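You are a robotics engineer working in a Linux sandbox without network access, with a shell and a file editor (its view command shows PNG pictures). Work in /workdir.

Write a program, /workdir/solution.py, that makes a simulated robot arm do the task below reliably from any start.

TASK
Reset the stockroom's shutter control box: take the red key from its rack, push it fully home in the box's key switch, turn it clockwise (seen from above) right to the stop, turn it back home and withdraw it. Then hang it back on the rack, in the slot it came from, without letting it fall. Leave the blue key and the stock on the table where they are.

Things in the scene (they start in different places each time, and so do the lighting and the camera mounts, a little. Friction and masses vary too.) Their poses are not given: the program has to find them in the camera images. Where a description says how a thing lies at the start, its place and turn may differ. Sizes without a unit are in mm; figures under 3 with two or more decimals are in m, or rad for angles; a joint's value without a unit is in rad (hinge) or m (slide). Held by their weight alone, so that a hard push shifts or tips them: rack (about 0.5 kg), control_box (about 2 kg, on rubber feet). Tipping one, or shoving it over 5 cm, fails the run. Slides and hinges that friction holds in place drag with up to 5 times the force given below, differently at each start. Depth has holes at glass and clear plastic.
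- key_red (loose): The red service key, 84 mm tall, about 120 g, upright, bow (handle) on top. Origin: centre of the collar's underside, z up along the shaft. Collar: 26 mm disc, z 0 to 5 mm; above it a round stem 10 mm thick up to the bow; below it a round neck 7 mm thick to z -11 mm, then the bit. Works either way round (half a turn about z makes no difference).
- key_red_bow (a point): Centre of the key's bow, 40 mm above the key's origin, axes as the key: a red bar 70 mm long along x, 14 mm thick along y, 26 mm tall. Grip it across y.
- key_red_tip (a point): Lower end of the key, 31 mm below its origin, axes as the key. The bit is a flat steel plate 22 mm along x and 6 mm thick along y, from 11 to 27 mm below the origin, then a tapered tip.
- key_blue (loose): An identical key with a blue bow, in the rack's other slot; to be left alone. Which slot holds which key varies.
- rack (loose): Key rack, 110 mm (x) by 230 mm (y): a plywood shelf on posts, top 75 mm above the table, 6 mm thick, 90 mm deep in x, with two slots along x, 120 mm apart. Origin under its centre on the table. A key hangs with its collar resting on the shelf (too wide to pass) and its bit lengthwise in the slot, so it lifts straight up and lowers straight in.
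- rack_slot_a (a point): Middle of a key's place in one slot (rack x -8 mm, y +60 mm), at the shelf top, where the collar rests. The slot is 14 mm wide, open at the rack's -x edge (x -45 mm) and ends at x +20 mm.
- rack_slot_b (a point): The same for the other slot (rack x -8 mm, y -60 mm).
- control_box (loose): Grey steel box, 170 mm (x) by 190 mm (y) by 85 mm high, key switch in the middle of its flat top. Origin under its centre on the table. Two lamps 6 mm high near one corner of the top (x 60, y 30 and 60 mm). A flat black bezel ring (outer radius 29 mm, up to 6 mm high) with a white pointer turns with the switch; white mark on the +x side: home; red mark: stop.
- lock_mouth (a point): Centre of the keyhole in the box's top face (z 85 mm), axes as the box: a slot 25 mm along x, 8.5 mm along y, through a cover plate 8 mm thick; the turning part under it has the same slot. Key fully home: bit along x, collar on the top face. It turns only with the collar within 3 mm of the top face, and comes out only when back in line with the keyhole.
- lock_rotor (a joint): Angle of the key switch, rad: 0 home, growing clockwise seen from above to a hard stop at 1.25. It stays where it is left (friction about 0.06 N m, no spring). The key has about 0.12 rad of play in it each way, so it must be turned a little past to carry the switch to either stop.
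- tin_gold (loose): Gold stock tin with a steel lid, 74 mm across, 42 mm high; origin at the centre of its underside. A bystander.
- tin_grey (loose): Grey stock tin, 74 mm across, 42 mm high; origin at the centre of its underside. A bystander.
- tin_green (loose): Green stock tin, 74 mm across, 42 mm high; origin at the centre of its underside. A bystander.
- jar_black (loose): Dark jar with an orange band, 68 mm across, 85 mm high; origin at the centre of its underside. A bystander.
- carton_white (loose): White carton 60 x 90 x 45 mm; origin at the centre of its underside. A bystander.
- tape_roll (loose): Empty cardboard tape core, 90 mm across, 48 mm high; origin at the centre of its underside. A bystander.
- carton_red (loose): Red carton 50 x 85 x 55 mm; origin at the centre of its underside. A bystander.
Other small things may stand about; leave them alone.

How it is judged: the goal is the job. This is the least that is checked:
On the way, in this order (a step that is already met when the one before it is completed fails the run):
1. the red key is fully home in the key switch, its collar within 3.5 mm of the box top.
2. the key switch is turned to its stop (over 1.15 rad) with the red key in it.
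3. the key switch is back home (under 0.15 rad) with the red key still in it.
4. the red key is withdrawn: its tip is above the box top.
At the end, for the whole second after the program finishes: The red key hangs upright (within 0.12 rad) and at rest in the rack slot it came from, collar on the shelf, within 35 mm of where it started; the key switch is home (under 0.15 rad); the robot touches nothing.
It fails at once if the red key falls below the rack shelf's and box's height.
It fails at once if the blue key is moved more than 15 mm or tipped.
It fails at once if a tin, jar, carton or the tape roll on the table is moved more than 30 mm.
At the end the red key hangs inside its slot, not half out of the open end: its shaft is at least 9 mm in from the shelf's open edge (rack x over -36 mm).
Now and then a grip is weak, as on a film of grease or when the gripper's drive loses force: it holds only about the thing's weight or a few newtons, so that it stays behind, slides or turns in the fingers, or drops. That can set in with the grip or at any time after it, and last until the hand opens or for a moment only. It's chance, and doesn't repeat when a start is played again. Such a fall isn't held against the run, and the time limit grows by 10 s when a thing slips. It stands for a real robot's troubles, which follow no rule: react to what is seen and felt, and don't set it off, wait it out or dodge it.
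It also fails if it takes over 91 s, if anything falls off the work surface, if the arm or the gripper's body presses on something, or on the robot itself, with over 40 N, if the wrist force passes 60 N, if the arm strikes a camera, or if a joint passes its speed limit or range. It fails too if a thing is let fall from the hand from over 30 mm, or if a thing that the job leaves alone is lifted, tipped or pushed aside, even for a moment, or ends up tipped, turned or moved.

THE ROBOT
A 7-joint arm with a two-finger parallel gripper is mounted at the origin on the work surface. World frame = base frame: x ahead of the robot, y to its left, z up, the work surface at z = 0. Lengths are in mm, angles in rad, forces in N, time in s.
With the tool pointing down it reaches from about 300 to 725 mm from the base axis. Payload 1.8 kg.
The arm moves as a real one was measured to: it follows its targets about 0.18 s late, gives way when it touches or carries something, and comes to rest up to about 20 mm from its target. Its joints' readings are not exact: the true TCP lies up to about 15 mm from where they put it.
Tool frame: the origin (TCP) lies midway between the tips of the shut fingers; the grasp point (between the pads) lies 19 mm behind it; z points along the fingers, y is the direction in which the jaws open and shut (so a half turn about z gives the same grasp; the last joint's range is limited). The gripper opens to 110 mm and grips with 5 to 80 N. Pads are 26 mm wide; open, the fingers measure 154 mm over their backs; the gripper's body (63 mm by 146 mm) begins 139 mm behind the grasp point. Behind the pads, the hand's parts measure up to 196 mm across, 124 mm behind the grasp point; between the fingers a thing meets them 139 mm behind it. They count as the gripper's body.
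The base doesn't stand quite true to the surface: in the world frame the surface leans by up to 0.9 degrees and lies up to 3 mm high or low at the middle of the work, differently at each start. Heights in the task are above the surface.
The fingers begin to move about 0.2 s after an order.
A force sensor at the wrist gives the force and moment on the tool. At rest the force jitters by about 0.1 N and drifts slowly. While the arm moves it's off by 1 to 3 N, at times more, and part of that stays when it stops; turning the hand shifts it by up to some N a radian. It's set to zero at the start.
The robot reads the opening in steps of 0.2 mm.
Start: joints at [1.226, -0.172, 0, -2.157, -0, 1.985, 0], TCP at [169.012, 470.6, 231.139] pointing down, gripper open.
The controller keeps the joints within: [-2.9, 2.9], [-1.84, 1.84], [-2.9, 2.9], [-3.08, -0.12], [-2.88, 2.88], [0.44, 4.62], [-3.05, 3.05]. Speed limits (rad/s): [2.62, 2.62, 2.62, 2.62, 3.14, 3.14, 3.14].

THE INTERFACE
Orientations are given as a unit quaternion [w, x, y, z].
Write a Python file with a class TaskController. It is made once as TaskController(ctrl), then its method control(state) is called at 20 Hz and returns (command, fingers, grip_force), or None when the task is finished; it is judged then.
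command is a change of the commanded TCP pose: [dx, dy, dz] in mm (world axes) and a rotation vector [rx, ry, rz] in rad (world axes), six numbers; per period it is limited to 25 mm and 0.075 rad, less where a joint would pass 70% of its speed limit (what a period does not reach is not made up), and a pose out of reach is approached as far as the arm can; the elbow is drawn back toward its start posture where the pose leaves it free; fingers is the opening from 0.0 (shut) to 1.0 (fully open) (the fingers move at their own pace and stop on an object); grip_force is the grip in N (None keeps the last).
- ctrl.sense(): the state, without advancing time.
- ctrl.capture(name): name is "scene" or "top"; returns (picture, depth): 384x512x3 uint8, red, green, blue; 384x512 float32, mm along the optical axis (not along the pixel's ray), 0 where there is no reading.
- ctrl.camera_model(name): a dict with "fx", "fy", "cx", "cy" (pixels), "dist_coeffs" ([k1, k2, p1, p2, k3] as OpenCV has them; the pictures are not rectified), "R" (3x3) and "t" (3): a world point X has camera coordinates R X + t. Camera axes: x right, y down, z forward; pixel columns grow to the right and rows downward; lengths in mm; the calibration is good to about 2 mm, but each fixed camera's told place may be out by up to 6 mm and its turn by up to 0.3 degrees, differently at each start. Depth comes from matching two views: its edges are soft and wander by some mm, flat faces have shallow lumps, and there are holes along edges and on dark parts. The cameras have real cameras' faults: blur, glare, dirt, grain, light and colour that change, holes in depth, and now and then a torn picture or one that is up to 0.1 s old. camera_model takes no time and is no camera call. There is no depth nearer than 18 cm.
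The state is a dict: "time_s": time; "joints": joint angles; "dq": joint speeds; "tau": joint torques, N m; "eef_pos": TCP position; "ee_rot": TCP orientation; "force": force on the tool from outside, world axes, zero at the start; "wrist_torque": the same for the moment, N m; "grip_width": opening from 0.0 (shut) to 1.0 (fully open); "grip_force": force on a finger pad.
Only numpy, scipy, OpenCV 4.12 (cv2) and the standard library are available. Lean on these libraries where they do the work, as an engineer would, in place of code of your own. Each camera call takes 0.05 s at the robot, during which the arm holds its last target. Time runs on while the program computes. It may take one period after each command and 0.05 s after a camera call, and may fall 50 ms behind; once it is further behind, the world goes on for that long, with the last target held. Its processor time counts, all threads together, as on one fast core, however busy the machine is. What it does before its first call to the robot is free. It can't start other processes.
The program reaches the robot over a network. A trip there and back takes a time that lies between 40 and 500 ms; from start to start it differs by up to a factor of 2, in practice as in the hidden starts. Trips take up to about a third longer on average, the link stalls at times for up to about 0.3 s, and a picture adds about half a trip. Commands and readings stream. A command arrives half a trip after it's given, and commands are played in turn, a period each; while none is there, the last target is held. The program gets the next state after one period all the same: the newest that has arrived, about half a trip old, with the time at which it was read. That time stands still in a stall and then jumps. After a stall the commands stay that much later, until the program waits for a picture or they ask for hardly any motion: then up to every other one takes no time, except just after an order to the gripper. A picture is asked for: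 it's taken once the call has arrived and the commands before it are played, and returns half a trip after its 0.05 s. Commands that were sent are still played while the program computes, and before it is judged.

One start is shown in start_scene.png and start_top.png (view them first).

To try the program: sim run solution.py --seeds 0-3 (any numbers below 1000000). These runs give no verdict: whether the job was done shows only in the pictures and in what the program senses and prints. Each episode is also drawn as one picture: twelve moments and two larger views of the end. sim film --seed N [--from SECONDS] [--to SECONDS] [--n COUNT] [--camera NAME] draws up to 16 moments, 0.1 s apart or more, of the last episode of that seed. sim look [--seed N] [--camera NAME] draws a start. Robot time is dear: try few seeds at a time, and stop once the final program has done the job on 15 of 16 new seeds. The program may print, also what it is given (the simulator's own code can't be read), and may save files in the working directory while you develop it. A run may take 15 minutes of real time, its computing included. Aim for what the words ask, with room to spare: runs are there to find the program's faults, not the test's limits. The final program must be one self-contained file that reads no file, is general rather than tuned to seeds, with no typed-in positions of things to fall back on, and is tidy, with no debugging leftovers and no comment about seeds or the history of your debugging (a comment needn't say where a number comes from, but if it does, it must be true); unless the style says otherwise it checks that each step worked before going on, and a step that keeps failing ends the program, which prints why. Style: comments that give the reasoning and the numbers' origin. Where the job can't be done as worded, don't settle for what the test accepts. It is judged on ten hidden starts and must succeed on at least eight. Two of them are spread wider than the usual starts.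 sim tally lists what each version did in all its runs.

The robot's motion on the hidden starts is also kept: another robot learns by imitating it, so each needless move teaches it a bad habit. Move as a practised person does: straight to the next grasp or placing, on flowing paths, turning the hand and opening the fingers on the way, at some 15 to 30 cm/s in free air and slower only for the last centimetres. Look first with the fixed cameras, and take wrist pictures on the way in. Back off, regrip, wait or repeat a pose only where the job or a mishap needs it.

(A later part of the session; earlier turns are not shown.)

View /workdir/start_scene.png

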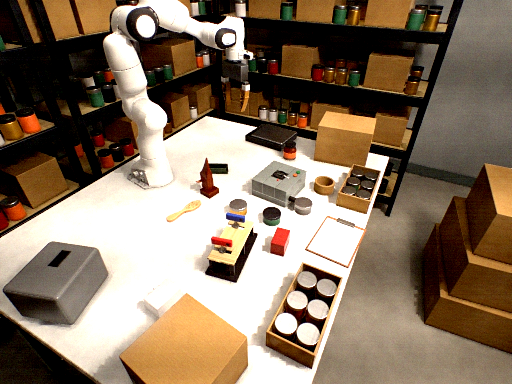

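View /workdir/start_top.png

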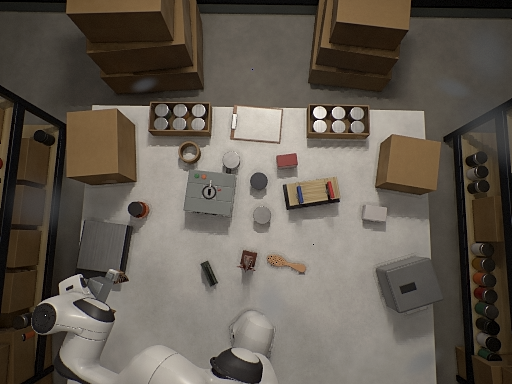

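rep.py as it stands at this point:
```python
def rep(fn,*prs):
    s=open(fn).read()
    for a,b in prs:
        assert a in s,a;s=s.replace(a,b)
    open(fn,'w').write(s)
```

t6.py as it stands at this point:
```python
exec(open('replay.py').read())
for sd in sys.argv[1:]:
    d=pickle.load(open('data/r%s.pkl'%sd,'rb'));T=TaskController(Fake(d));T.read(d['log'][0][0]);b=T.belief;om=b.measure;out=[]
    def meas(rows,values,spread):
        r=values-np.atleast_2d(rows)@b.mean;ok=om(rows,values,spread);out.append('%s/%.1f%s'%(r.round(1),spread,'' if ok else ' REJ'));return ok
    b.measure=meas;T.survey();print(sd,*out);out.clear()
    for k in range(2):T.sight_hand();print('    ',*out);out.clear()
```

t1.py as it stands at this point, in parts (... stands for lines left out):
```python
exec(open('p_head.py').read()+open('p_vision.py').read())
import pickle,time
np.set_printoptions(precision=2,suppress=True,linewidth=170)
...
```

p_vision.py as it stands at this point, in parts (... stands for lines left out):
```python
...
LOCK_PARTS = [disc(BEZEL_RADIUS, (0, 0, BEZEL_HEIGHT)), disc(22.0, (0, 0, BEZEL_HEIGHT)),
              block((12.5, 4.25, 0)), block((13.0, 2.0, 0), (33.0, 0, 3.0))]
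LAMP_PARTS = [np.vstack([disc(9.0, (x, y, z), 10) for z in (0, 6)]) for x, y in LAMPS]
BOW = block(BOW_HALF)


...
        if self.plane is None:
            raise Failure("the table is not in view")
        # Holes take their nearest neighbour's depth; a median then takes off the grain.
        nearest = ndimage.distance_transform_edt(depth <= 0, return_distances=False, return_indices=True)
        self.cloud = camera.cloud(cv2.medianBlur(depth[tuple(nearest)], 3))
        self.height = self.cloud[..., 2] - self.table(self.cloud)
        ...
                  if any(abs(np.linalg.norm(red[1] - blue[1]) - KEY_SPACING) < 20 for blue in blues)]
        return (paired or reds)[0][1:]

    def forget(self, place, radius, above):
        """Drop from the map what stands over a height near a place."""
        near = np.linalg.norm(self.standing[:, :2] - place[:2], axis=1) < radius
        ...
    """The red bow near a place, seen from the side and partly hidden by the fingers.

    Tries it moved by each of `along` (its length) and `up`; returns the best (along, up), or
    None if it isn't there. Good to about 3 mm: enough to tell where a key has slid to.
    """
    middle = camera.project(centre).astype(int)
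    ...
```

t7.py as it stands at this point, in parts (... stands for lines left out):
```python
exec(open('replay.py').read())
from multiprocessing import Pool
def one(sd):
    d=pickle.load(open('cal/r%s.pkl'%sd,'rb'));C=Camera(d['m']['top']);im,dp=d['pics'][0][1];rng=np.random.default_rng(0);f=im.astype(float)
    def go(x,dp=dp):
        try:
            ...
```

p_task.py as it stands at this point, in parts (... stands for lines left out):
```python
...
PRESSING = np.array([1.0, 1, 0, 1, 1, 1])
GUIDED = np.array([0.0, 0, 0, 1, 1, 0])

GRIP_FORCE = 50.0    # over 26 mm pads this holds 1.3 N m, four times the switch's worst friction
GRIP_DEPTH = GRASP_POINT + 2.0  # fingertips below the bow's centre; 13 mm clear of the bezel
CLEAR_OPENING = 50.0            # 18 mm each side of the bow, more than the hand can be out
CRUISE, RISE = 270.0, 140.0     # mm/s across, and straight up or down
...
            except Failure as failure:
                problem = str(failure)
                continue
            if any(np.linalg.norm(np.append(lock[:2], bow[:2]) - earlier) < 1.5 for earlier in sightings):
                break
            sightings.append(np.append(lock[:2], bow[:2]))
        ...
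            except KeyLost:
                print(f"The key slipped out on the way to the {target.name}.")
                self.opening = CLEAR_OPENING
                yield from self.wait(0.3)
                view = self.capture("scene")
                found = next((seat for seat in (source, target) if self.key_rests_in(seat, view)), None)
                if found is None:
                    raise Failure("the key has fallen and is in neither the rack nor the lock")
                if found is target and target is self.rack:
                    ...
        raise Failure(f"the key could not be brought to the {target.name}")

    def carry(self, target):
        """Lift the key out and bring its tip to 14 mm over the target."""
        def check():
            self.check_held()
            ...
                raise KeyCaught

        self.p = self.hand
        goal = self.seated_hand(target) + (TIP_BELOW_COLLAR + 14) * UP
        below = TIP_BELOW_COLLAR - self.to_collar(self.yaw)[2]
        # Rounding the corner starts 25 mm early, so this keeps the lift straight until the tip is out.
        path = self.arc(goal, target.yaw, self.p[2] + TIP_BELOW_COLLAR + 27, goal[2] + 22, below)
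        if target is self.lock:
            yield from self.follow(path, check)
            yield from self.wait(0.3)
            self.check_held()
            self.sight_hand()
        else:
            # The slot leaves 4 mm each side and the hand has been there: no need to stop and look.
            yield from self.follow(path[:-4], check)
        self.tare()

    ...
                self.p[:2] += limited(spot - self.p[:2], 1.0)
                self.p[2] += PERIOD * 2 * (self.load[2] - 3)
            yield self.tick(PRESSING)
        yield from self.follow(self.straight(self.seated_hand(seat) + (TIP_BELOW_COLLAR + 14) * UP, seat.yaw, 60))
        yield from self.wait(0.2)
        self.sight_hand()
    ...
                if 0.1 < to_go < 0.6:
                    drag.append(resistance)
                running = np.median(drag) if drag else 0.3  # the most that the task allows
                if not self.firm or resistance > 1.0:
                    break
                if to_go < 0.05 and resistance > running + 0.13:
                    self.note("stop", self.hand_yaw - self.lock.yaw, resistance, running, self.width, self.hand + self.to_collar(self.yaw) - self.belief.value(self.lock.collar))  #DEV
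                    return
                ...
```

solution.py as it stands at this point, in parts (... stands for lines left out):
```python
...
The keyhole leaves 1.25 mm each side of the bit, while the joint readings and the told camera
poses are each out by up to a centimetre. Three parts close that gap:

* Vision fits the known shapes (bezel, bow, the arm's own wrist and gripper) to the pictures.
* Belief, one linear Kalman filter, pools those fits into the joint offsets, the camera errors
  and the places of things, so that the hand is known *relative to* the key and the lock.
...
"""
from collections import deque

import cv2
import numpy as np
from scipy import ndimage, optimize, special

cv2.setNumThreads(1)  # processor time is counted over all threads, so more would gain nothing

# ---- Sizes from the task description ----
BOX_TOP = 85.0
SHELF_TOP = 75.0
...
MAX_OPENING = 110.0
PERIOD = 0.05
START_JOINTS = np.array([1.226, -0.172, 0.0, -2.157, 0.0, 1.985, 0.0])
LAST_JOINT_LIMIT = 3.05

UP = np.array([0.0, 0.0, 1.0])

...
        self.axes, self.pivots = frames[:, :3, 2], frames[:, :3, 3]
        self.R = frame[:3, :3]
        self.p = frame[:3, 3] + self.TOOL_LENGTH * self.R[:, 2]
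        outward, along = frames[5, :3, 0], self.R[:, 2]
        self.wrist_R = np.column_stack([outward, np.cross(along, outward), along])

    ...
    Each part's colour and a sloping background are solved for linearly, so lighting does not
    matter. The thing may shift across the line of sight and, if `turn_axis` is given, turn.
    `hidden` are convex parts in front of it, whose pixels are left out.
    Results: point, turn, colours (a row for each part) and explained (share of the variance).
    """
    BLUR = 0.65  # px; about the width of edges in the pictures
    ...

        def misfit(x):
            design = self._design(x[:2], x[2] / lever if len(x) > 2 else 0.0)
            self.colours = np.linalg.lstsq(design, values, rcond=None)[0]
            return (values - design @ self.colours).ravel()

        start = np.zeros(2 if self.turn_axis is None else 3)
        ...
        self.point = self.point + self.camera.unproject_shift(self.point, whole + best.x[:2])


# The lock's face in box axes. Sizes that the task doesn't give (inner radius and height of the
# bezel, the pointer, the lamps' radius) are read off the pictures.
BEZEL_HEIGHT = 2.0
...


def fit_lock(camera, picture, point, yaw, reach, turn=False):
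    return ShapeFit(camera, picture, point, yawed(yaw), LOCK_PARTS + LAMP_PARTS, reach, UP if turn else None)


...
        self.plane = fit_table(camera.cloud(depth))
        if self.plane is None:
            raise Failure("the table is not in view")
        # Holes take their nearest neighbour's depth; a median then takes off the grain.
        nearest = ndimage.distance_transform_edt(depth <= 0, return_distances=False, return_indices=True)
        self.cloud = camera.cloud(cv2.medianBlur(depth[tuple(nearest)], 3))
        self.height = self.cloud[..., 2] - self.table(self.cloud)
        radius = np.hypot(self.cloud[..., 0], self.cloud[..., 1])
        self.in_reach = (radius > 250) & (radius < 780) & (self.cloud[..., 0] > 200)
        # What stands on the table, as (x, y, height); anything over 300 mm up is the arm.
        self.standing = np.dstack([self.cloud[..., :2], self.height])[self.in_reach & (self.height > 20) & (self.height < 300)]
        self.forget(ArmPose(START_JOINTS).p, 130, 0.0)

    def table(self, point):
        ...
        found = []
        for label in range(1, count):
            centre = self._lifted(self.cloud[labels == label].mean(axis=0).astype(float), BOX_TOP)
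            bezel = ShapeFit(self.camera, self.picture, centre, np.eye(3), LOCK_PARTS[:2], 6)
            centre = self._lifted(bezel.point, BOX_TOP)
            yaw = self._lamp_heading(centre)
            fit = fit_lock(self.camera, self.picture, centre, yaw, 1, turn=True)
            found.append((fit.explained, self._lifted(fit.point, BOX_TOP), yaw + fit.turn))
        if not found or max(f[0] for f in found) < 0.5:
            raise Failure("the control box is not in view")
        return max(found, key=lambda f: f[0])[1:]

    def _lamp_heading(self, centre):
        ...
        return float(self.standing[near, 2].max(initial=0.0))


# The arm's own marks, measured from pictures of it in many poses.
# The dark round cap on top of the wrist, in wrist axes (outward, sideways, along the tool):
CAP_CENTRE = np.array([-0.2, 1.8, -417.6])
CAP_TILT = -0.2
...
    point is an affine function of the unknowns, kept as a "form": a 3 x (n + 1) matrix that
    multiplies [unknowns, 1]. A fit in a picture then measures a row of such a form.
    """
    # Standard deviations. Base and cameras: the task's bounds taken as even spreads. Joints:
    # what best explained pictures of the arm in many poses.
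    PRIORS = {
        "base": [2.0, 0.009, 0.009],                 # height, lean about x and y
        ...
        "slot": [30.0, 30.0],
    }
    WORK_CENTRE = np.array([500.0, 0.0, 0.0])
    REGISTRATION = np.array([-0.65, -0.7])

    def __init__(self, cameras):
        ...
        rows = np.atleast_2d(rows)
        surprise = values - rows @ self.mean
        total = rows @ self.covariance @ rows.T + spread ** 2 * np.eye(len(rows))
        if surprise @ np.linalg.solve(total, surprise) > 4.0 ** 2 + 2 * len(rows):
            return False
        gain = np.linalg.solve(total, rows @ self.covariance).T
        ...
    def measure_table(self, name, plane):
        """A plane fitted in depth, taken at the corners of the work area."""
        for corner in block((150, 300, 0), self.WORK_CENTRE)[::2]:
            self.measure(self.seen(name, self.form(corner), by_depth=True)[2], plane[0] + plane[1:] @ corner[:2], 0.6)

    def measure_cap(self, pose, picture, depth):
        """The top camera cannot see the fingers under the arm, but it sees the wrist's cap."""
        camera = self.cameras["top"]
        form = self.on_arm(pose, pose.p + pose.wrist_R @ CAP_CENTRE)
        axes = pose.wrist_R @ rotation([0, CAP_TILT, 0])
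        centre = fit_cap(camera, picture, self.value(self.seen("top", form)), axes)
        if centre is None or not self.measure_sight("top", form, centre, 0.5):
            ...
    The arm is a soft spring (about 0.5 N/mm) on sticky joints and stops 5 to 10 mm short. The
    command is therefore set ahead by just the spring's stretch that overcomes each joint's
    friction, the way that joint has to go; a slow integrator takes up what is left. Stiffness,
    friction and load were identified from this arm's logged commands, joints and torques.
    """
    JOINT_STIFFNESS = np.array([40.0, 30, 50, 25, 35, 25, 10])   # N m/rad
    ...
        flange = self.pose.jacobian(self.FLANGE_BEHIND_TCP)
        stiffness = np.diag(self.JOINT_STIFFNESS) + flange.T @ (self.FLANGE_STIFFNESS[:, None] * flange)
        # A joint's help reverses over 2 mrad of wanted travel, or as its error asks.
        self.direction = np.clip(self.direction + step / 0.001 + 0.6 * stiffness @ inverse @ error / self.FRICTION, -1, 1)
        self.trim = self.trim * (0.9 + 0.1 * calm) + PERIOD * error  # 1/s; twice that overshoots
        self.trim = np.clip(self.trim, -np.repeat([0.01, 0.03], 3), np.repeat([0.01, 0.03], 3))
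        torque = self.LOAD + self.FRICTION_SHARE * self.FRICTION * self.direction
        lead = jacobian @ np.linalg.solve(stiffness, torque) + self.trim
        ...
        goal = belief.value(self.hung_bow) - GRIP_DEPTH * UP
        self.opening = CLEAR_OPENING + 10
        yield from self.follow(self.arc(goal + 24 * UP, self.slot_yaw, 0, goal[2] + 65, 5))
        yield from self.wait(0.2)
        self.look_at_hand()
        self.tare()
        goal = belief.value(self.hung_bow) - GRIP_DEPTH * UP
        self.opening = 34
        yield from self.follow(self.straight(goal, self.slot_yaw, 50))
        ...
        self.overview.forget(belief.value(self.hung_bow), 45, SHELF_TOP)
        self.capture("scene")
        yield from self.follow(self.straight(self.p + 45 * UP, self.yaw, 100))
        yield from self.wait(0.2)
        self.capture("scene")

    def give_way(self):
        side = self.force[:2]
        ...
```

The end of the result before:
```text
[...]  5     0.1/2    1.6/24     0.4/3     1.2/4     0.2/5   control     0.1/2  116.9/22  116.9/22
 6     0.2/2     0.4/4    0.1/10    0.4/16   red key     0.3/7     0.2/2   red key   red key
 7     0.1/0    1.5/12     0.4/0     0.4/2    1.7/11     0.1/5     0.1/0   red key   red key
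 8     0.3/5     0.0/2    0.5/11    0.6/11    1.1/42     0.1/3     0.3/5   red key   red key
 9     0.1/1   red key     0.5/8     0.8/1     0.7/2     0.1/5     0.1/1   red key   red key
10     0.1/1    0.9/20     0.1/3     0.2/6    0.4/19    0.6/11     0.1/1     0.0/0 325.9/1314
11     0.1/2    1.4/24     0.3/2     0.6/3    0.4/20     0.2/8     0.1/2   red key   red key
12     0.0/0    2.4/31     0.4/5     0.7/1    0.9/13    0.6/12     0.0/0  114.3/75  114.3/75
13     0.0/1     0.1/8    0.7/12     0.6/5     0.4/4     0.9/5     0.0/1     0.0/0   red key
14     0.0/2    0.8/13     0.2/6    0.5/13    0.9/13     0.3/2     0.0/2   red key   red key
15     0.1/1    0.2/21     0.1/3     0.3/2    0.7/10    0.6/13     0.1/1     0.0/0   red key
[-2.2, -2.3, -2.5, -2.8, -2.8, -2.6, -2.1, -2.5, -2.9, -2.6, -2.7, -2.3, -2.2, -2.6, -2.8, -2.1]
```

```bash
cd /workdir; python3 - <<'E'
from rep import rep
s=open('p_vision.py').read()
a=s.index("    def _bows");b=s.index("    def forget")
s=s[:a]+'''    def _bows(self, colour):
        """(point, yaw) of each bar of this colour that could be a bow in the rack, best first."""
        middle = SHELF_TOP + BOW_ABOVE_COLLAR
        # Depth is blurred over so thin a bar, or missing, so it only has to allow the height.
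        allowed = ((self.height > SHELF_TOP + 22) & (self.height < middle + 35)) | self.holes
        allowed = cv2.dilate(allowed.astype(np.uint8), np.ones((5, 5))) > 0
        # Cutting at half the local peak outlines a bar the same in any light.
        smooth = cv2.GaussianBlur(colour, (0, 0), 0.7)
        mask = (smooth > np.maximum(15, 0.5 * cv2.dilate(smooth, np.ones((11, 11))))) & self.in_reach
        count, labels, stats, _ = cv2.connectedComponentsWithStats(mask.astype(np.uint8), connectivity=4)
        bows = []
        for label in np.flatnonzero((stats[:, cv2.CC_STAT_AREA] > 30) & (stats[:, cv2.CC_STAT_AREA] < 200)):
            blob = labels == label  # a bow covers about 19 by 4 px
            if allowed[blob].mean() < 0.7:
                continue
            rays = self.camera.rays[blob]
            level = self.table(self.cloud[blob].mean(axis=0)) + middle
            points = self.camera.centre + rays * (level - self.camera.centre[2]) / rays[:, 2:]
            spread, directions = np.linalg.eigh(np.cov(points[:, :2].T))
            length, width = np.sqrt(12 * abs(spread[::-1]))  # of an even bar with this spread
            if 52 < length < 88 and width < 28:
                yaw = np.arctan2(directions[1, 1], directions[0, 1])
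                fit = ShapeFit(self.camera, colour, points.mean(axis=0), yawed(yaw), [BOW], 1, UP)
                if fit.explained > 0.5:
                    bows.append((fit.explained, self._lifted(fit.point, middle), yaw + fit.turn))
        return [bow[1:] for bow in sorted(bows, key=lambda bow: -bow[0])]

    def find_red_key(self):
        """(point, yaw) of the red bow: a red bar with the blue bow, or at least the shelf, beside it."""
        reds, blues = self._bows(redness(self.picture)), self._bows(blueness(self.picture))
        for point, yaw in reds:
            offsets = [abs((blue - point) @ yawed(yaw)) for blue, _ in blues]
            if any(along < 35 and abs(across - KEY_SPACING) < 15 for along, across, _ in offsets):
                return point, yaw
        for point, yaw in reds:
            beside = point + np.array([[0, 30, -BOW_ABOVE_COLLAR], [0, -30, -BOW_ABOVE_COLLAR]]) @ yawed(yaw).T
            columns, rows = np.clip(self.camera.project(beside).round().astype(int), 0, [511, 383]).T
            if np.all(abs(self.height[rows, columns] - SHELF_TOP) < 15):
                return point, yaw
        raise Failure("the red key is not in view")

'''+s[b:]
open('p_vision.py','w').write(s)
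rep('p_vision.py',("        nearest = ndimage.distance_transform_edt(depth <= 0,","        self.holes = cv2.morphologyEx((depth <= 0).astype(np.uint8), cv2.MORPH_OPEN, np.ones((3, 3))) > 0\n        nearest = ndimage.distance_transform_edt(depth <= 0,"))
E
cat p_head.py p_vision.py p_belief.py p_task.py > full.py; OPENBLAS_NUM_THREADS=1 python3 t7.py
cat > t8.py <<'E'
exec(open('replay.py').read())
F=fit_lock
def fit_lock(*a,**k):
    f=F(*a,**k);print('%.2f'%f.explained,end=' ');return f
rows=[]
for sd in range(16):
    d=pickle.load(open('cal/r%s.pkl'%sd,'rb'));C=Camera(d['m']['top']);im,dp=d['pics'][0][1];o=Overview(C,im,dp);l,ly=o.find_lock();k,ky=o.find_red_key();print(len(o._bows(redness(im))),len(o._bows(blueness(im))),k,ky)
    u=C.project(l).astype(int);rows.append(cv2.resize(im[u[1]-28:u[1]+28,u[0]-28:u[0]+28,::-1],None,fx=4,fy=4,interpolation=2))
cv2.imwrite('b.png',np.vstack([np.hstack(rows[:8]),np.hstack(rows[8:])]))
E
python3 t8.py
```

View /workdir/b.png

```text
 0     0.0/0     1.9/7     0.2/2     0.4/3    0.8/13     0.2/9     0.0/0     0.0/0     0.0/0
 1     0.1/1    0.4/19    0.2/11    0.4/12     1.5/8    0.4/12     0.1/1     0.0/0     0.0/0
 2     0.0/1    1.3/19    0.6/10    0.8/11    0.3/37    0.4/14     0.0/1     0.0/0     0.0/0
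 3     0.1/1    0.3/18     0.1/6     0.6/3    2.3/32     0.5/7     0.1/1     0.0/0     0.0/0
 4     0.0/0     0.9/7    0.1/11    0.2/14    0.4/10     0.5/1     0.0/0     0.0/0     0.0/0
 5     0.0/1    1.5/24     0.5/3     1.1/3     0.3/6   control     0.0/1     0.0/0     0.0/0
 6     0.0/1     0.1/4    0.3/12    0.3/13    4.9/15     0.4/7     0.0/1     0.0/0     0.0/0
 7     0.0/0    1.6/10     0.1/1     0.5/2    1.6/12     0.1/4     0.0/0     0.0/0     0.0/0
 8     0.2/5     0.0/2     0.2/8    0.8/16    1.5/46     0.3/2     0.2/5     0.0/0     0.0/0
 9     0.1/1    2.6/38     0.5/8     0.9/2    1.1/12     0.2/5     0.1/1     0.0/0     0.0/0
10     0.1/1    0.8/14     0.1/3     0.2/6    0.4/19    0.6/11     0.1/1     0.0/0     0.0/0
11     0.3/6    1.5/24     0.3/5     0.4/3    0.6/24     0.3/8     0.3/6     0.0/0     0.0/0
12     0.1/1    2.5/31     0.5/7     0.8/3    0.7/13    0.6/12     0.1/1     0.0/0     0.0/0
13     0.8/5     0.8/8     0.2/5     1.4/9     1.3/2     0.2/4     0.8/5     0.0/0     0.0/0
14     0.0/3    0.7/13     0.2/2    0.5/18     1.1/9     0.3/8     0.0/3     0.0/0     0.0/0
15     0.1/1    0.2/21     0.2/3     0.3/1    0.6/10    0.6/13     0.1/1     0.0/0     0.0/0
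0.78 1 1 [517.69 209.67 120.14] 2.9296798901892003
0.73 1 1 [ 442.17 -233.15  119.07] -2.9110906161861823
0.72 1 1 [570.34 149.27 125.53] 2.890517440189267
0.73 2 1 [ 424.67 -111.62  114.09] -3.108169125784667
0.70 1 1 [554.16 273.51 111.5 ] 2.8776905294219284
0.63 2 1 [458.56 -91.08 112.08] 2.995780323576317
0.70 1 1 [608.56 209.39 115.66] 2.9625324232826005
0.74 2 1 [ 584.18 -192.25  118.73] 2.9371709458655086
0.72 2 1 [526.24 245.89 113.01] -3.029641582218684
0.73 1 1 [ 544.94 -290.72  118.41] -3.1121329894173955
0.74 1 1 [541.5  228.36 116.66] 2.939299566115909
0.71 1 1 [345.52 276.68 112.97] 2.8908727422847114
0.68 1 1 [ 513.14 -138.01  115.84] 2.8721511082330355
0.61 1 1 [ 473.24 -258.56  117.88] 2.914701566258473
0.76 2 1 [ 451.68 -286.23  116.43] -2.9027835283810997
0.56 1 1 [444.4  281.12 120.13] 2.888129523616921
```

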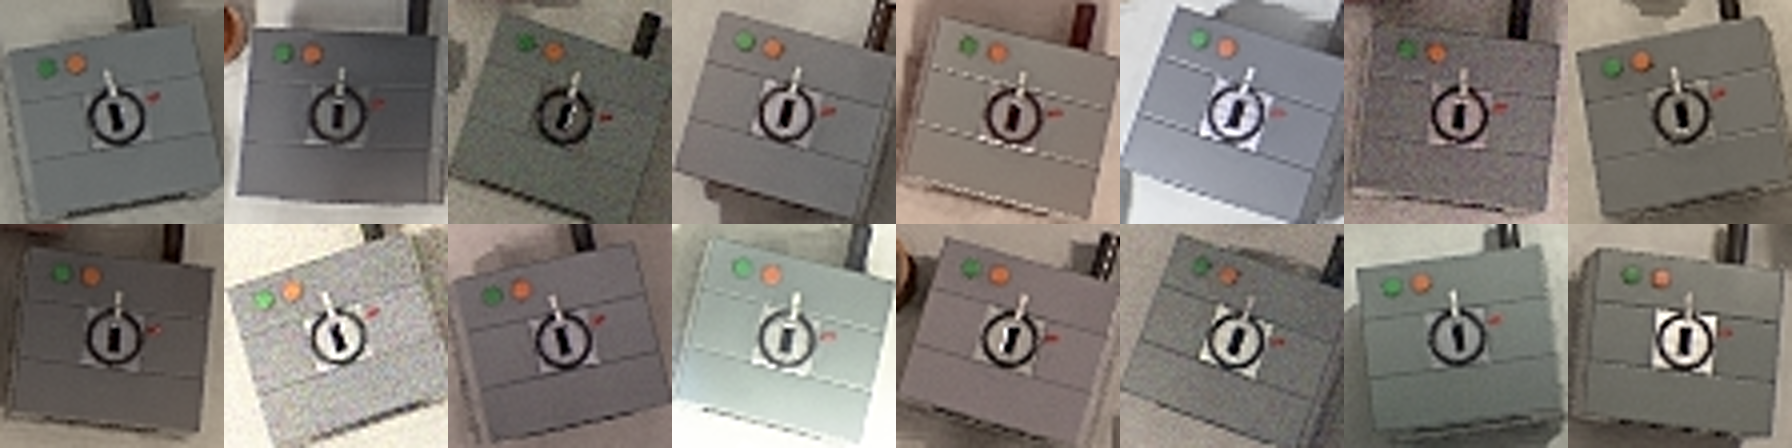

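```bash
cd /workdir; python3 - <<'E'
from rep import rep
s=open('p_vision.py').read()
a=s.index("# The lock's face in box axes.");b=s.index("BOW = block")
s=s[:a]+'''# The lock's face in box axes. Sizes that the task doesn't give are read off the pictures.
BEZEL = [disc(BEZEL_RADIUS, (0, 0, 2)), disc(22, (0, 0, 2))]  # outer and inner edge
LOCK_FACE = BEZEL + [
    block((31, 31, 0)),              # cover plate, anything from dull to glaring
    block((12.5, 4.25, 0)),          # keyhole
    block((13, 2, 0), (33, 0, 3)),   # pointer and home mark
] + [np.vstack([disc(9, (x, y, z), 10) for z in (0, 6)]) for x, y in LAMPS]
'''+s[b:]
open('p_vision.py','w').write(s)
rep('p_vision.py',("LOCK_PARTS + LAMP_PARTS","LOCK_FACE"),
("""            bezel = ShapeFit(self.camera, self.picture, centre, np.eye(3), LOCK_PARTS[:2], 6)""","""            # The heading isn't known yet, so a disc of about its area stands in for the plate.
            bezel = ShapeFit(self.camera, self.picture, centre, np.eye(3), BEZEL + [disc(35)], 5)"""),
("< 0.5:\n            raise Failure(\"the control","< 0.4:\n            raise Failure(\"the control"),
("    Results: point, turn, colours (a row for each part) and explained (share of the variance).","    Results: point, turn and explained (the share of the picture's variance that it accounts for)."),
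("""            self.colours = np.linalg.lstsq(design, values, rcond=None)[0]
            return (values - design @ self.colours).ravel()""","""            return (values - design @ np.linalg.lstsq(design, values, rcond=None)[0]).ravel()"""),
("        count, labels, stats, _ =","        _, labels, stats, _ ="),
("""# The arm's own marks, measured from pictures of it in many poses.
# The dark round cap on top of the wrist, in wrist axes (outward, sideways, along the tool):""","""# The dark round cap on top of the wrist, in wrist axes (outward, sideways, along the tool),
# measured from pictures of the arm in many poses."""),
("""        self.holes = cv2.morphologyEx((depth <= 0).astype(np.uint8), cv2.MORPH_OPEN, np.ones((3, 3))) > 0
""",""),
("        # Holes take their","        self.holes = cv2.morphologyEx((depth <= 0).astype(np.uint8), cv2.MORPH_OPEN, np.ones((3, 3))) > 0\n        # Holes take their"),
("""        self.in_reach = (radius > 250)""","""        # The arm's reach, widened by half a box; behind x = 200 mm stands the arm itself.
        self.in_reach = (radius > 250)"""),
("""        self.standing = np.dstack([self.cloud[..., :2], self.height])[self.in_reach & (self.height > 20) & (self.height < 300)]
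        self.forget(ArmPose(START_JOINTS).p, 130, 0.0)""","""        standing = self.in_reach & (self.height > 20) & (self.height < 300)
        self.standing = np.column_stack([self.cloud[standing][:, :2], self.height[standing]])
        self.forget(ArmPose(START_JOINTS).p, 130, 0.0)  # and so are the open fingers"""),
("Good to about 3 mm: enough","Good to about 6 mm: enough"),
)
rep('p_head.py',("LAST_JOINT_LIMIT = 3.05\n",""),("(bezel, bow, the arm's own wrist and gripper)","(lock, bow, the cap on the arm's own wrist)"),
("import cv2","import cv2"),("# ---- Sizes from","# ---- Figures from"),
("""        outward, along = frames""","""        # Axes fixed to the wrist's housing, which the last joint doesn't turn.
        outward, along = frames"""))
rep('p_belief.py',("""    # Standard deviations. Base and cameras: the task's bounds taken as even spreads. Joints:
    # what best explained pictures of the arm in many poses.""","""    # Standard deviations. Base and camera poses: the task's bounds taken as even spreads. The
    # joints' is what the calibration below leaves in doubt; lock and slot are as good as unknown."""),
("    REGISTRATION = np","""    # Calibration of this arm and camera: a least-squares fit to pictures of the wrist and to the
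    # joint readings with the key seated in the lock. The offsets were the same at every start.
    REGISTRATION = np"""),
("""        """+'"""The top camera cannot see the fingers under the arm, but it sees the wrist\'s cap."""',
'''        """The top camera cannot see the fingers under the arm, but it sees the wrist's cap.

        At rest it is fitted to under 0.45 mm across and 0.7 mm in depth; `blur` adds to both.
        """'''),
("PERIOD * error  # 1/s; twice that overshoots","PERIOD * error  # a gain of 1/s, slow against the lag"),
("        self.direction = np.clip(self.direction + step / 0.001 + 0.6 * stiffness @ inverse @ error / self.FRICTION, -1, 1)","        asked = stiffness @ inverse @ error / self.FRICTION\n        self.direction = np.clip(self.direction + step / 0.001 + 0.6 * asked, -1, 1)"),
("        self.trim = np.clip(self.trim, -np.repeat([0.01, 0.03], 3), np.repeat([0.01, 0.03], 3))","        self.trim = np.clip(self.trim, -self.MAX_TRIM, self.MAX_TRIM)"),
("    MAX_STEP,","    MAX_TRIM = np.repeat([0.01, 0.03], 3)  # m, rad: about 5 N if it winds up against something\n    MAX_STEP,"),
("friction and load were identified from this arm's logged commands, joints and torques.","friction and load were matched to this arm's logged commands, joints and torques."),
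("""            self.measure(self.seen(name, self.form(corner), by_depth=True)[2], plane[0] + plane[1:] @ corner[:2], 0.6)""","""            height = self.seen(name, self.form(corner), by_depth=True)[2]
            self.measure(height, plane[0] + plane[1:] @ corner[:2], 0.6)"""),
("        if surprise @ np.linalg.solve(total, surprise) > 4.0 ** 2 + 2 * len(rows):","        if surprise @ np.linalg.solve(total, surprise) > 4.5 ** 2:  # standard deviations"),
)
rep('p_task.py',("< 1.5 for earlier","< 2.5 for earlier"),
("mm pads this holds 1.3 N m, four times the switch's worst friction","mm pads that is 1.3 N m, four times the switch's worst friction"),
("fingertips below the bow's centre; 13 mm clear of the bezel","fingertips below the bow's centre; that is 13 mm over the bezel"),
("""        yield from self.wait(0.2)
        self.sight_hand()

    # ---- In the lock""","""        yield from self.wait(0.3)
        self.sight_hand()

    # ---- In the lock"""),
("        yield from self.follow(self.straight(self.seated_hand(seat) + (TIP_BELOW_COLLAR + 14) * UP, seat.yaw, 60))","        # Not found: lift off, and fix the hand afresh for the next try.\n        yield from self.follow(self.straight(self.seated_hand(seat) + HOVER * UP, seat.yaw, 60))"),
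("self.seated_hand(target) + (TIP_BELOW_COLLAR + 14) * UP","self.seated_hand(target) + HOVER * UP"),
("TRIES = 4\n","HOVER = TIP_BELOW_COLLAR + 14.0  # collar over a seat before lowering; the arm overshoots by up to 7\nTRIES = 4\n"),
("bring its tip to 14 mm over the target","bring its tip to just over the target"),
("""            # Rounding the corner starts 25 mm early, so this keeps""" if 0 else "# Rounding the corner starts 25 mm early, so this keeps the lift straight until the tip is out.","# The rounded corner swings out over the last 25 mm of the lift: the tip must be out by then."),
("""            yield from self.follow(path[:-4], check)""","""            # The path's last, slowest periods are left off, so that it runs on into the lowering.
            yield from self.follow(path[:-4], check)"""),
("""                if to_go < 0.05 and""","""                # Running friction wavers by about 0.05 N m; 0.13 more than that is the stop.
                if to_go < 0.05 and"""),
("""                if not self.firm or resistance > 1.0:""","""                if not self.firm or resistance > 1.0:  # slipping, or jammed short of the stop"""),
)
E
cat > mk.sh <<'E'
cd /workdir; cat p_head.py p_vision.py p_belief.py p_task.py > full.py; grep -v "#DEV" full.py | python3 -c "
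import sys,re;sys.stdout.write(re.sub(r'\n\n\n(    [#d@])',r'\n\n\1',sys.stdin.read()))" > solution.py
E
sh mk.sh;  OPENBLAS_NUM_THREADS=1 python3 t7.py; python3 t8.py | cut -c1-5 | tr '\n' ' '; python3 t6.py 5 9 10 11 12 14 15 | grep -o '\[[^[]*$' | head -30 | tr '\n' ' '; awk 'length>115' solution.py; sed -n '/^# The job/,$p' solution.py
```

```text
 0     0.0/0     1.9/7     0.2/2     0.4/3    0.8/13    0.2/10     0.0/0     0.0/0     0.0/0
 1     0.1/1    0.4/19    0.2/11    0.4/12     1.5/8    0.4/16     0.1/1     0.0/0     0.0/0
 2     0.0/4    1.3/19    0.6/10    0.8/11    0.3/37    0.4/16     0.0/4     0.0/0     0.0/0
 3     0.1/1    0.3/18     0.1/6     0.6/3    2.3/32     0.5/6     0.1/1     0.0/0     0.0/0
 4     0.0/0     0.9/7    0.1/11    0.2/14    0.4/10     0.4/1     0.0/0     0.0/0     0.0/0
 5     0.0/1    1.5/26     0.5/3     1.1/3     0.3/6   control     0.0/1     0.0/0     0.0/0
 6     0.0/1     0.1/4    0.3/12    0.3/13    4.9/15     0.4/8     0.0/1     0.0/0     0.0/0
 7     0.0/0    1.6/10     0.1/1     0.5/2    1.6/12     0.1/5     0.0/0     0.0/0     0.0/0
 8     0.2/4     0.0/4     0.2/8    0.8/16    1.5/46     0.3/6     0.2/4     0.0/0     0.0/0
 9     0.1/1    2.6/38     0.5/8     0.9/2    1.1/12     0.2/3     0.1/1     0.0/0     0.0/0
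10     0.1/1    0.8/14     0.1/3     0.2/6    0.4/19    0.6/13     0.1/1     0.0/0     0.0/0
11     0.3/6    1.5/21     0.3/5     0.4/3    0.6/24     0.3/7     0.3/6     0.0/0     0.0/0
12     0.1/1    2.5/31     0.5/7     0.8/3    0.7/13    0.6/12     0.1/1     0.0/0     0.0/0
13     0.8/5     0.8/9     0.2/5     1.4/9     1.3/4     0.2/7     0.8/5     0.0/0     0.0/0
14     0.0/3    0.7/13     0.2/2    0.5/18     1.1/9     0.3/8     0.0/3     0.0/0     0.0/0
15     0.1/0    0.2/19     0.2/0     0.3/1    0.6/10    0.5/10     0.1/0     0.0/0     0.0/0
0.79  0.76  0.72  0.76  0.69  0.71  0.74  0.76  0.76  0.75  0.75  0.76  0.70  0.71  0.77  0.72  [-1.5 -1.2]/0.7 [-1.4]/0.8 [-0.8]/0.7 [-3.9 -2.9]/0.7 [2.8]/1.3 [-1.1]/1.6 [ 5.4 -2.1]/0.7 [1.9]/0.8 [0.8]/0.9 [-6.8  2.8]/0.7 [-3.5]/0.7 [1.1]/1.8 [2.9 0.8]/0.7 [0.2]/0.7 [-0.5]/0.8 [-4.5 -2.5]/0.7 [-1.5]/0.8 [-0.4]/0.8 [-5.6 -1.3]/0.7 [0.1]/0.8 [-0.1]/1.1             self.measure(axes[:, 2] @ self.seen("top", form, by_depth=True), axes[:, 2] @ centre + rise, 0.7 + blur)
        wedge = np.vstack([block((13, 2, 0), (0, 2, 0)), block((13, 13, 0), (0, 13, -70))]) + [0, self.width / 2, 0]
# The job
# --------------------------------------------------------------------------------------------

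# Which of x, y, z and the three turns the servo corrects; a contact sets the others.
FREE = np.ones(6)
PRESSING = np.array([1.0, 1, 0, 1, 1, 1])
GUIDED = np.array([0.0, 0, 0, 1, 1, 0])

GRIP_FORCE = 50.0    # over 26 mm pads that is 1.3 N m, four times the switch's worst friction
GRIP_DEPTH = GRASP_POINT + 2.0  # fingertips below the bow's centre; that is 13 mm over the bezel
CLEAR_OPENING = 50.0            # 18 mm each side of the bow, more than the hand can be out
CRUISE, RISE = 270.0, 140.0     # mm/s across, and straight up or down
CLEARANCE = 28.0                # over things on the way; depth rounds thin tops off
HEIGHT_DOUBT = 4.5              # heights from depth were up to 3 mm out against touch
HOVER = TIP_BELOW_COLLAR + 14.0  # collar over a seat before lowering; the arm overshoots by up to 7
TRIES = 4


class KeyLost(Exception):
    """The fingers have shut on nothing."""


class KeyCaught(Exception):
    """The key does not come out of its seat."""


class Seat:
    """A place that holds the key upright: where its collar rests (a form), its heading, and
    the room its slot leaves on each side of the bit."""

    def __init__(self, name, collar, yaw, room):
        self.name, self.collar, self.yaw, self.room = name, collar, yaw, room


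class TaskController:
    """The steps are generators that yield one command a period.

    `p` and `yaw` are the wanted place and heading of the hand in the table's frame.
    """

    def __init__(self, ctrl):
        self.cameras = {name: Camera(ctrl.camera_model(name)) for name in ("top", "scene")}
        self.ctrl = ctrl
        self.belief = Belief(self.cameras)
        self.servo = Servo()
        self.p, self.yaw = self.servo.pose.p + self.reading_error(), heading(self.servo.pose.R)
        self.twist_used = np.zeros(3)
        self.opening = MAX_OPENING
        self.state, self.pose, self.fresh = None, None, False
        self.loads, self.load_zero = deque(maxlen=8), np.zeros(4)
        self.overview = self.lock = self.rack = None
        self.hold = None  # form of the bow's centre in tool axes, while the key is held
        self.job = self.run()

    def control(self, state):
        self.read(state)
        try:
            return next(self.job, None)
        except Failure as failure:
            print(f"Stopped at {state['time_s']:.1f} s: {failure}.")
            return None

    def run(self):
        self.survey()
        yield from self.fetch(self.rack)
        yield from self.transfer(self.rack, self.lock)
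        # Clockwise from above is a falling heading.
        yield from self.turn_to_stop(self.lock.yaw - STOP_ANGLE, -1)
        yield from self.turn_home()
        yield from self.transfer(self.lock, self.rack)
        yield from self.leave()
        print("Done: the switch was turned to its stop and back, and the key hangs in its slot.")

    # ---- What the arm feels ----

    def read(self, state):
        self.fresh = self.state is None or state["time_s"] > self.state["time_s"]  # not in a stall
        self.state, self.pose = state, ArmPose(state["joints"])
        self.loads.append(np.append(state["force"], state["wrist_torque"][2]))

    def tare(self):
        self.load_zero = np.mean(self.loads, axis=0)

    @property
    def load(self):
        """Force, and moment about the vertical, since the last tare."""
        return np.mean(list(self.loads)[-2:], axis=0) - self.load_zero

    @property
    def width(self):
        return self.state["grip_width"] * MAX_OPENING

    @property
    def firm(self):
        """The fingers give a little, so a good grip on the 14 mm bow reads about 12 mm."""
        return 9 < self.width < 15 and self.state["grip_force"] > 0.6 * GRIP_FORCE

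    def check_held(self):
        if self.width < 7:
            raise KeyLost

    # ---- Where the hand and the key are ----

    def reading_error(self):
        pose = self.servo.pose
        return self.belief.value(self.belief.on_arm(pose, pose.p)) - pose.p

    @property
    def hand(self):
        return self.belief.value(self.belief.on_arm(self.pose, self.pose.p))

    @property
    def hand_axes(self):
        return rotation(self.belief.hand_twist(self.pose)) @ self.pose.R

    @property
    def hand_yaw(self):
        return nearest_half_turn(heading(self.hand_axes), self.yaw)

    def to_collar(self, yaw):
        """From the TCP to the held key's collar."""
        return pointing_down(yaw) @ self.belief.value(self.hold) - BOW_ABOVE_COLLAR * UP

    def seated_hand(self, seat):
        """Where the hand is when the held key rests in a seat."""
        return self.belief.value(seat.collar) - self.to_collar(seat.yaw)

    def gap(self, seat):
        """How far the held key's collar is above a seat."""
        return self.hand[2] - self.seated_hand(seat)[2]

    # ---- Looking ----

    def capture(self, name):
        picture, depth = self.ctrl.capture(name)
        self.read(self.ctrl.sense())
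        return picture, depth

    def survey(self):
        """Find the lock and the red key while the arm is still out of the cameras' way."""
        belief, before = self.belief, self.reading_error()
        sightings, problem = [], "no two top pictures agree"
        # Two pictures must agree, as one may be torn.
        for _ in range(6):
            picture, depth = self.capture("top")
            try:
                self.overview = Overview(self.cameras["top"], picture, depth)
                (lock, lock_yaw), (bow, bow_yaw) = self.overview.find_lock(), self.overview.find_red_key()
            except Failure as failure:
                problem = str(failure)
                continue
            if any(np.linalg.norm(np.append(lock[:2], bow[:2]) - earlier) < 2.5 for earlier in sightings):
                break
            sightings.append(np.append(lock[:2], bow[:2]))
        else:
            raise Failure(problem)
        # Of the key's two headings, take those that leave the last joint room for the turn:
        # its angle is about the place's bearing less the heading.
        bearings = [np.arctan2(point[1], point[0]) for point in (lock, bow)]
        self.lock = Seat("lock", belief.place("lock", lock, BOX_TOP),
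                         nearest_half_turn(lock_yaw, bearings[0] + 0.3), room=1.25)
        self.rack = Seat("rack", belief.place("slot", bow, SHELF_TOP),
                         nearest_half_turn(bow_yaw, bearings[1] + 0.3), room=4.0)
        belief.measure_table("top", self.overview.plane)
        belief.measure_sight("top", self.lock.collar, lock, 0.4)
        belief.measure_sight("top", self.bow_in(self.rack), bow, 0.6)
        belief.measure_cap(self.pose, picture, depth)

        # The table and the lock tie the scene camera to the top one.
        camera = self.cameras["scene"]
        picture, depth = self.capture("scene")
        plane = fit_table(camera.cloud(depth))
        if plane is not None:
            belief.measure_table("scene", plane)
        fit = fit_lock(camera, picture, belief.value(belief.seen("scene", self.lock.collar)), lock_yaw, 4)
        if fit.explained > 0.35:
            belief.measure_sight("scene", self.lock.collar, fit.point, 0.7)
        self.p = self.p + self.reading_error() - before

    def bow_in(self, seat):
        return seat.collar + self.belief.form(BOW_ABOVE_COLLAR * UP)

    def sight_hand(self):
        """Fix the hand against what the same camera saw on the table."""
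        before = self.reading_error()
        for _ in range(3):
            picture, depth = self.capture("top")
            # A picture may be 0.1 s old, which matters if the arm has not quite stopped.
            blur = 0.05 * np.linalg.norm(self.pose.point_jacobian(self.pose.p) @ self.state["dq"])
            if self.belief.measure_cap(self.pose, picture, depth, blur) and blur < 1.2:
                break
        self.p = self.p + self.reading_error() - before

    def sight_bow(self, form, yaw, along, up, view):
        """Where the scene camera sees the bow, as (along, up) from `form`; or None."""
        belief = self.belief
        tcp = belief.value(belief.seen("scene", belief.on_arm(self.pose, self.pose.p)))
        axes = self.hand_axes
        side = np.sign(axes[:, 1] @ (self.cameras["scene"].centre - tcp))
        # Only the nearer finger can hide the bow. It is a wedge, 22 mm thick 70 mm from its tip.
        wedge = np.vstack([block((13, 2, 0), (0, 2, 0)), block((13, 13, 0), (0, 13, -70))]) + [0, self.width / 2, 0]
        finger = tcp + wedge * [1, side, 1] @ axes.T
        centre = belief.value(belief.seen("scene", form))
        return spot_bow(self.cameras["scene"], *view, centre, yaw, [finger], along, up)

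    def key_rests_in(self, seat, view):
        """Is the key right down in this seat? Standing on its tip it would be 31 mm higher."""
        found = self.sight_bow(self.bow_in(seat), seat.yaw, np.arange(-9, 10, 3.0), np.arange(-15, 40, 3.0), view)
        return found is not None and abs(found[1]) < 13

    # ---- Moving ----

    def tick(self, corrected=FREE):
        # The hand starts 2 degrees off plumb; that is taken out on the way, not in a jerk.
        self.twist_used += limited(self.belief.hand_twist(self.servo.pose) - self.twist_used, 0.002)
        R = rotation(-self.twist_used) @ pointing_down(self.yaw)
        command = self.servo.command(self.p - self.reading_error(), R, self.pose, corrected * self.fresh)
        return command, self.opening / MAX_OPENING, GRIP_FORCE

    def wait(self, seconds, corrected=FREE, until=lambda: False):
        for _ in range(round(seconds / PERIOD)):
            if until():
                return
            yield self.tick(corrected)

    def follow(self, path, check=lambda: None):
        """Run along a path; if the check finds the key lost, brake smoothly and pass that on."""
        step = np.zeros(4)
        try:
            for sample in path:
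                check()
                step = sample - np.append(self.p, self.yaw)
                self.p, self.yaw = sample[:3].copy(), sample[3]
                yield self.tick()
        except KeyLost:
            for share in (0.8, 0.6, 0.4, 0.2):
                self.p, self.yaw = self.p + share * step[:3], self.yaw + share * step[3]
                yield self.tick()
            raise

    def straight(self, goal, yaw, speed):
        return flowing_path([[*self.p, self.yaw], [*goal, yaw]], speed, 0.3)

    def arc(self, goal, yaw, leave, enter, below):
        """Up to height `leave`, over whatever is in the way, and down from height `enter`.

        `below` is how far the load hangs under the TCP. The heights are those of a string
        pulled taut over the obstacles, so the hand climbs no more than it must.
        """
        count = 13
        shares = np.linspace(0, 1, count)
        spots = self.p + shares[:, None] * (goal - self.p)
        # 60 mm: the half-length of the bow or the half-width of the fingers, and 25 to spare.
        floors = np.array([self.overview.highest_near(spot, 60) + below + CLEARANCE for spot in spots])
        floors[0], floors[-1] = max(floors[0], leave, self.p[2]), max(floors[-1], enter)
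        heights = [max(np.interp(i, [a, b], floors[[a, b]]) for a in range(i + 1) for b in range(i, count))
                   for i in range(count)]
        over = np.column_stack([spots[:, :2], heights, self.yaw + shares * (yaw - self.yaw)])
        return flowing_path(np.vstack([[*self.p, self.yaw], over, [*goal, yaw]]),
                            np.array([RISE] + [CRUISE] * (count - 1) + [RISE]))

    def give_way(self):
        """Move with a sideways push, as a wrist does; under 0.8 N may be the sensor's drift."""
        side = self.load[:2]
        self.p[:2] += PERIOD * 2.0 * (side - limited(side, 0.8))

    # ---- Taking hold ----

    def fetch(self, seat):
        """Go to the key where it rests and grip it."""
        self.opening = CLEAR_OPENING
        goal = self.belief.value(self.bow_in(seat)) - GRIP_DEPTH * UP
        # The pause for the picture is made with the fingertips already astride the bow.
        yield from self.follow(self.arc(goal + 18 * UP, seat.yaw, 0.0, goal[2] + 70, 0.0))
        yield from self.wait(0.2)
        self.sight_hand()
        yield from self.grip(seat, seat.yaw)
        self.overview.forget(goal, 45, SHELF_TOP)

    def grip(self, seat, yaw):
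        """From astride the resting key: settle on its bow and close, until the grip is firm."""
        for _ in range(TRIES):
            self.opening = 30.0
            yield from self.follow(self.straight(self.belief.value(self.bow_in(seat)) - GRIP_DEPTH * UP, yaw, 50))
            # Closing over 0.2 s lets the first finger slide the key rather than knock it.
            for self.opening in (24.0, 19.0, 14.0, 9.0):
                yield self.tick()
            self.opening = 0.0
            yield from self.wait(1.2, GUIDED, until=lambda: self.firm)
            if self.firm:
                # The jaws centre the key across; along them and in height it stays where it was.
                self.hold = pointing_down(yaw).T @ (self.bow_in(seat) - self.belief.on_arm(self.pose, self.pose.p))
                self.hold[1] = 0.0
                return
            yield from self.let_go()
        raise Failure(f"no firm grip on the key in the {seat.name}")

    def let_go(self):
        self.p = self.hand  # drop any push first, or the hand would jump as the fingers open
        self.opening = CLEAR_OPENING
        yield from self.wait(0.25, GUIDED)
        yield from self.wait(1.0, GUIDED, until=lambda: self.width > 25)

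    # ---- From one seat to the other ----

    def transfer(self, source, target):
        """Take the held key out of one seat and put it fully into the other."""
        for _ in range(TRIES):
            if not self.firm:
                print(f"The grip has gone weak in the {source.name}; taking a new one.")
                yield from self.let_go()
                yield from self.grip(source, source.yaw)
            try:
                yield from self.carry(target)
                yield from self.seat_key(target)
                return
            except KeyCaught:
                print(f"The key is caught in the {source.name}; lining it up again.")
                self.p, self.yaw = self.hand, self.hand_yaw  # stop pulling at once
                yield from self.lower(source)
                if source is self.lock:
                    yield from self.turn_home()
            except KeyLost:
                print(f"The key slipped out on the way to the {target.name}.")
                self.opening = CLEAR_OPENING
                yield from self.wait(0.3)
                view = self.capture("scene")
                found = next((seat for seat in (source, target) if self.key_rests_in(seat, view)), None)
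                if found is None:
                    raise Failure("the key has fallen and is in neither the rack nor the lock")
                if found is target and target is self.rack:
                    return
                yield from self.fetch(found)
                if found is target:
                    return
        raise Failure(f"the key could not be brought to the {target.name}")

    def carry(self, target):
        """Lift the key out and bring its tip to just over the target."""
        def check():
            self.check_held()
            # The key weighs 1.2 N and the sensor is out by 3 N or so in motion; the box weighs 20.
            if self.load[2] < -9:
                raise KeyCaught

        self.p = self.hand
        goal = self.seated_hand(target) + HOVER * UP
        below = TIP_BELOW_COLLAR - self.to_collar(self.yaw)[2]
        # The rounded corner swings out over the last 25 mm of the lift: the tip must be out by then.
        path = self.arc(goal, target.yaw, self.p[2] + TIP_BELOW_COLLAR + 27, goal[2] + 22, below)
        if target is self.lock:
            yield from self.follow(path, check)
            yield from self.wait(0.3)
            self.check_held()
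            self.sight_hand()
        else:
            # The slot leaves 4 mm each side and the hand has been there: no need to stop and look.
            # The path's last, slowest periods are left off, so that it runs on into the lowering.
            yield from self.follow(path[:-4], check)
        self.tare()

    def seat_key(self, seat):
        """Lower the key from just above a seat until its collar rests on it."""
        for _ in range(TRIES):
            gap = yield from self.lower(seat)
            if abs(gap) < HEIGHT_DOUBT:
                return
            # Either the tip has missed or the key has slid in the fingers: look which.
            view = self.capture("scene")
            if self.key_rests_in(seat, view):
                print(f"The key is in the {seat.name} but has slid in the fingers.")
                if seat is self.lock:
                    yield from self.let_go()
                    yield from self.grip(seat, seat.yaw)
                return
            self.resight_hold(view)
            print(f"The tip missed the {seat.name}; feeling for it.")
            yield from self.feel_for_slot(seat)
        raise Failure(f"the key does not go into the {seat.name}")

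    def resight_hold(self, view):
        """Correct where the key sits in the fingers, if it has plainly slid."""
        axes = pointing_down(self.yaw)
        bow = self.belief.on_arm(self.pose, self.pose.p) + axes @ self.hold
        found = self.sight_bow(bow, self.yaw, np.arange(-16, 17, 2.0), np.arange(-26, 35, 2.0), view)
        if found is not None:
            along, up = np.where(abs(found) > 5, found, 0.0)
            self.hold = self.hold + self.belief.form([along, 0.0, -up])

    def lower(self, seat):
        """Go down until something holds the key up; returns the collar's height over the seat."""
        push = 7.0  # enough for the tapered tip to draw the soft arm into line
        rate, gaps = 15.0, deque(maxlen=7)
        for _ in range(round(8 / PERIOD)):
            self.check_held()
            gap, force, goal = self.gap(seat), self.load[2], self.seated_hand(seat)
            entered = gap < TIP_BELOW_COLLAR - 1 or force > 2
            if entered:
                self.give_way()
                # Brisk in the slot, but the collar lands at 14 mm/s.
                wanted = np.clip(4 * (self.p[2] - goal[2]), 14, 70)
            else:
                self.p[:2] += limited(0.5 * (goal - self.p)[:2], 1.5)
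                # Just over the slot, ease off while the hand is further out than the slot allows.
                off = np.linalg.norm(self.servo.error[:2]) / seat.room
                near = self.p[2] - goal[2] < TIP_BELOW_COLLAR + 8
                wanted = 28.0 * (np.clip(1.8 - off, 0.25, 1) if near else 1)
            rate += np.clip(wanted * np.clip(1 - force / (1.4 * push), -0.3, 1) - rate, -20, 10)
            if self.fresh:
                self.p[2] -= rate * PERIOD
                gaps.append(gap)
            yield self.tick(GUIDED if entered else FREE)
            seated = force > 2.5 and abs(gap) < HEIGHT_DOUBT
            blocked = force > push and len(gaps) == gaps.maxlen and gaps[0] - gap < 0.4
            if seated or blocked or gap < -HEIGHT_DOUBT - 2:
                break
        return self.gap(seat)

    def feel_for_slot(self, seat):
        """Slide the tip lightly round a widening spiral until it drops in."""
        top, angle = self.hand[2], 0.0
        self.p[2] = top - 3
        # Turns 3.5 mm apart can't step over the slot; 13 mm out, the bit meets the bezel.
        while (radius := 3.5 * angle / (2 * np.pi)) < 13:
            self.check_held()
            if self.hand[2] < top - 3:
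                self.p[:2] = self.hand[:2]
                return
            if self.fresh:
                angle += 12 * PERIOD / max(radius, 2)
                spot = self.seated_hand(seat)[:2] + radius * np.array([np.cos(angle), np.sin(angle)])
                self.p[:2] += limited(spot - self.p[:2], 1.0)
                self.p[2] += PERIOD * 2 * (self.load[2] - 3)
            yield self.tick(PRESSING)
        # Not found: lift off, and fix the hand afresh for the next try.
        yield from self.follow(self.straight(self.seated_hand(seat) + HOVER * UP, seat.yaw, 60))
        yield from self.wait(0.3)
        self.sight_hand()

    # ---- In the lock ----

    def twist(self, yaw, floor):
        """One period of turning about the key's own shaft, leaning on it with about 3 N."""
        self.p[:2] += (self.to_collar(self.yaw) - self.to_collar(yaw))[:2]
        self.yaw = yaw
        self.give_way()
        # The floor keeps a weak grip from sliding the hand down the bow.
        self.p[2] = max(self.p[2] + PERIOD * 1.5 * (self.load[2] - 3), floor)
        return self.tick(GUIDED)

    def turn_to_stop(self, stop_yaw, sense):
        """Turn until the switch is felt to be against the stop that lies at this heading."""
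        # Past the play, the fingers and wrist wind up: the stop is felt 0.03 to 0.05 rad later.
        expected = stop_yaw + sense * (KEY_PLAY + 0.04)
        for _ in range(TRIES):
            floor, drag = self.hand[2] - 7, []
            # The sweep ends where the stop should be felt; a slow creep allows for its being later.
            sweep = flowing_path([[0, 0, 0, self.yaw], [0, 0, 0, expected + sense * 0.04]], 1.0, 0.5)[:, 3]
            creep = sweep[-1] + sense * 0.06 * PERIOD * np.arange(1, 40)
            for yaw in np.append(sweep, creep):
                resistance, to_go = -sense * self.load[3], sense * (expected - self.hand_yaw)
                if 0.1 < to_go < 0.6:
                    drag.append(resistance)
                running = np.median(drag) if drag else 0.3  # the most that the task allows
                if not self.firm or resistance > 1.0:  # slipping, or jammed short of the stop
                    break
                # Running friction wavers by about 0.05 N m; 0.13 more than that is the stop.
                if to_go < 0.05 and resistance > running + 0.13:
                    return
                yield self.twist(yaw, floor)
            print("The switch did not reach its stop; taking a new grip.")
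            yield from self.regrip_in_lock(sense)
        raise Failure("the switch does not turn to its stop")

    def regrip_in_lock(self, sense):
        yield from self.wait(0.4, GUIDED)
        # A bow that lags the hand by an angle holds 26 mm pads 14 / cos + 26 tan of it apart.
        angles = np.linspace(0, 1.1, 23)
        lag = np.interp(self.width, 14 / np.cos(angles) + 26 * np.tan(angles), angles)
        self.yaw = self.hand_yaw
        yaw = self.yaw - sense * lag
        yield from self.let_go()
        yield from self.grip(self.lock, yaw)

    def turn_home(self):
        """Carry the switch to its home stop, then turn through the play to line up with the keyhole."""
        yield from self.turn_to_stop(self.lock.yaw, +1)
        floor = self.hand[2] - 7
        for yaw in flowing_path([[0, 0, 0, self.yaw], [0, 0, 0, self.lock.yaw]], 1.0, 0.3)[:, 3]:
            yield self.twist(yaw, floor)

    # ---- The end ----

    def leave(self):
        yield from self.let_go()
        yield from self.follow(self.straight(self.p + 65 * UP, self.yaw, RISE))
        if not any(self.key_rests_in(self.rack, self.capture("scene")) for _ in range(3)):
            raise Failure("the key is not seen hanging in its slot")


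def nearest_half_turn(yaw, near):
    """The key works either way round: of its headings, the one nearest to `near`."""
    return near + (yaw - near + np.pi / 2) % np.pi - np.pi / 2
```

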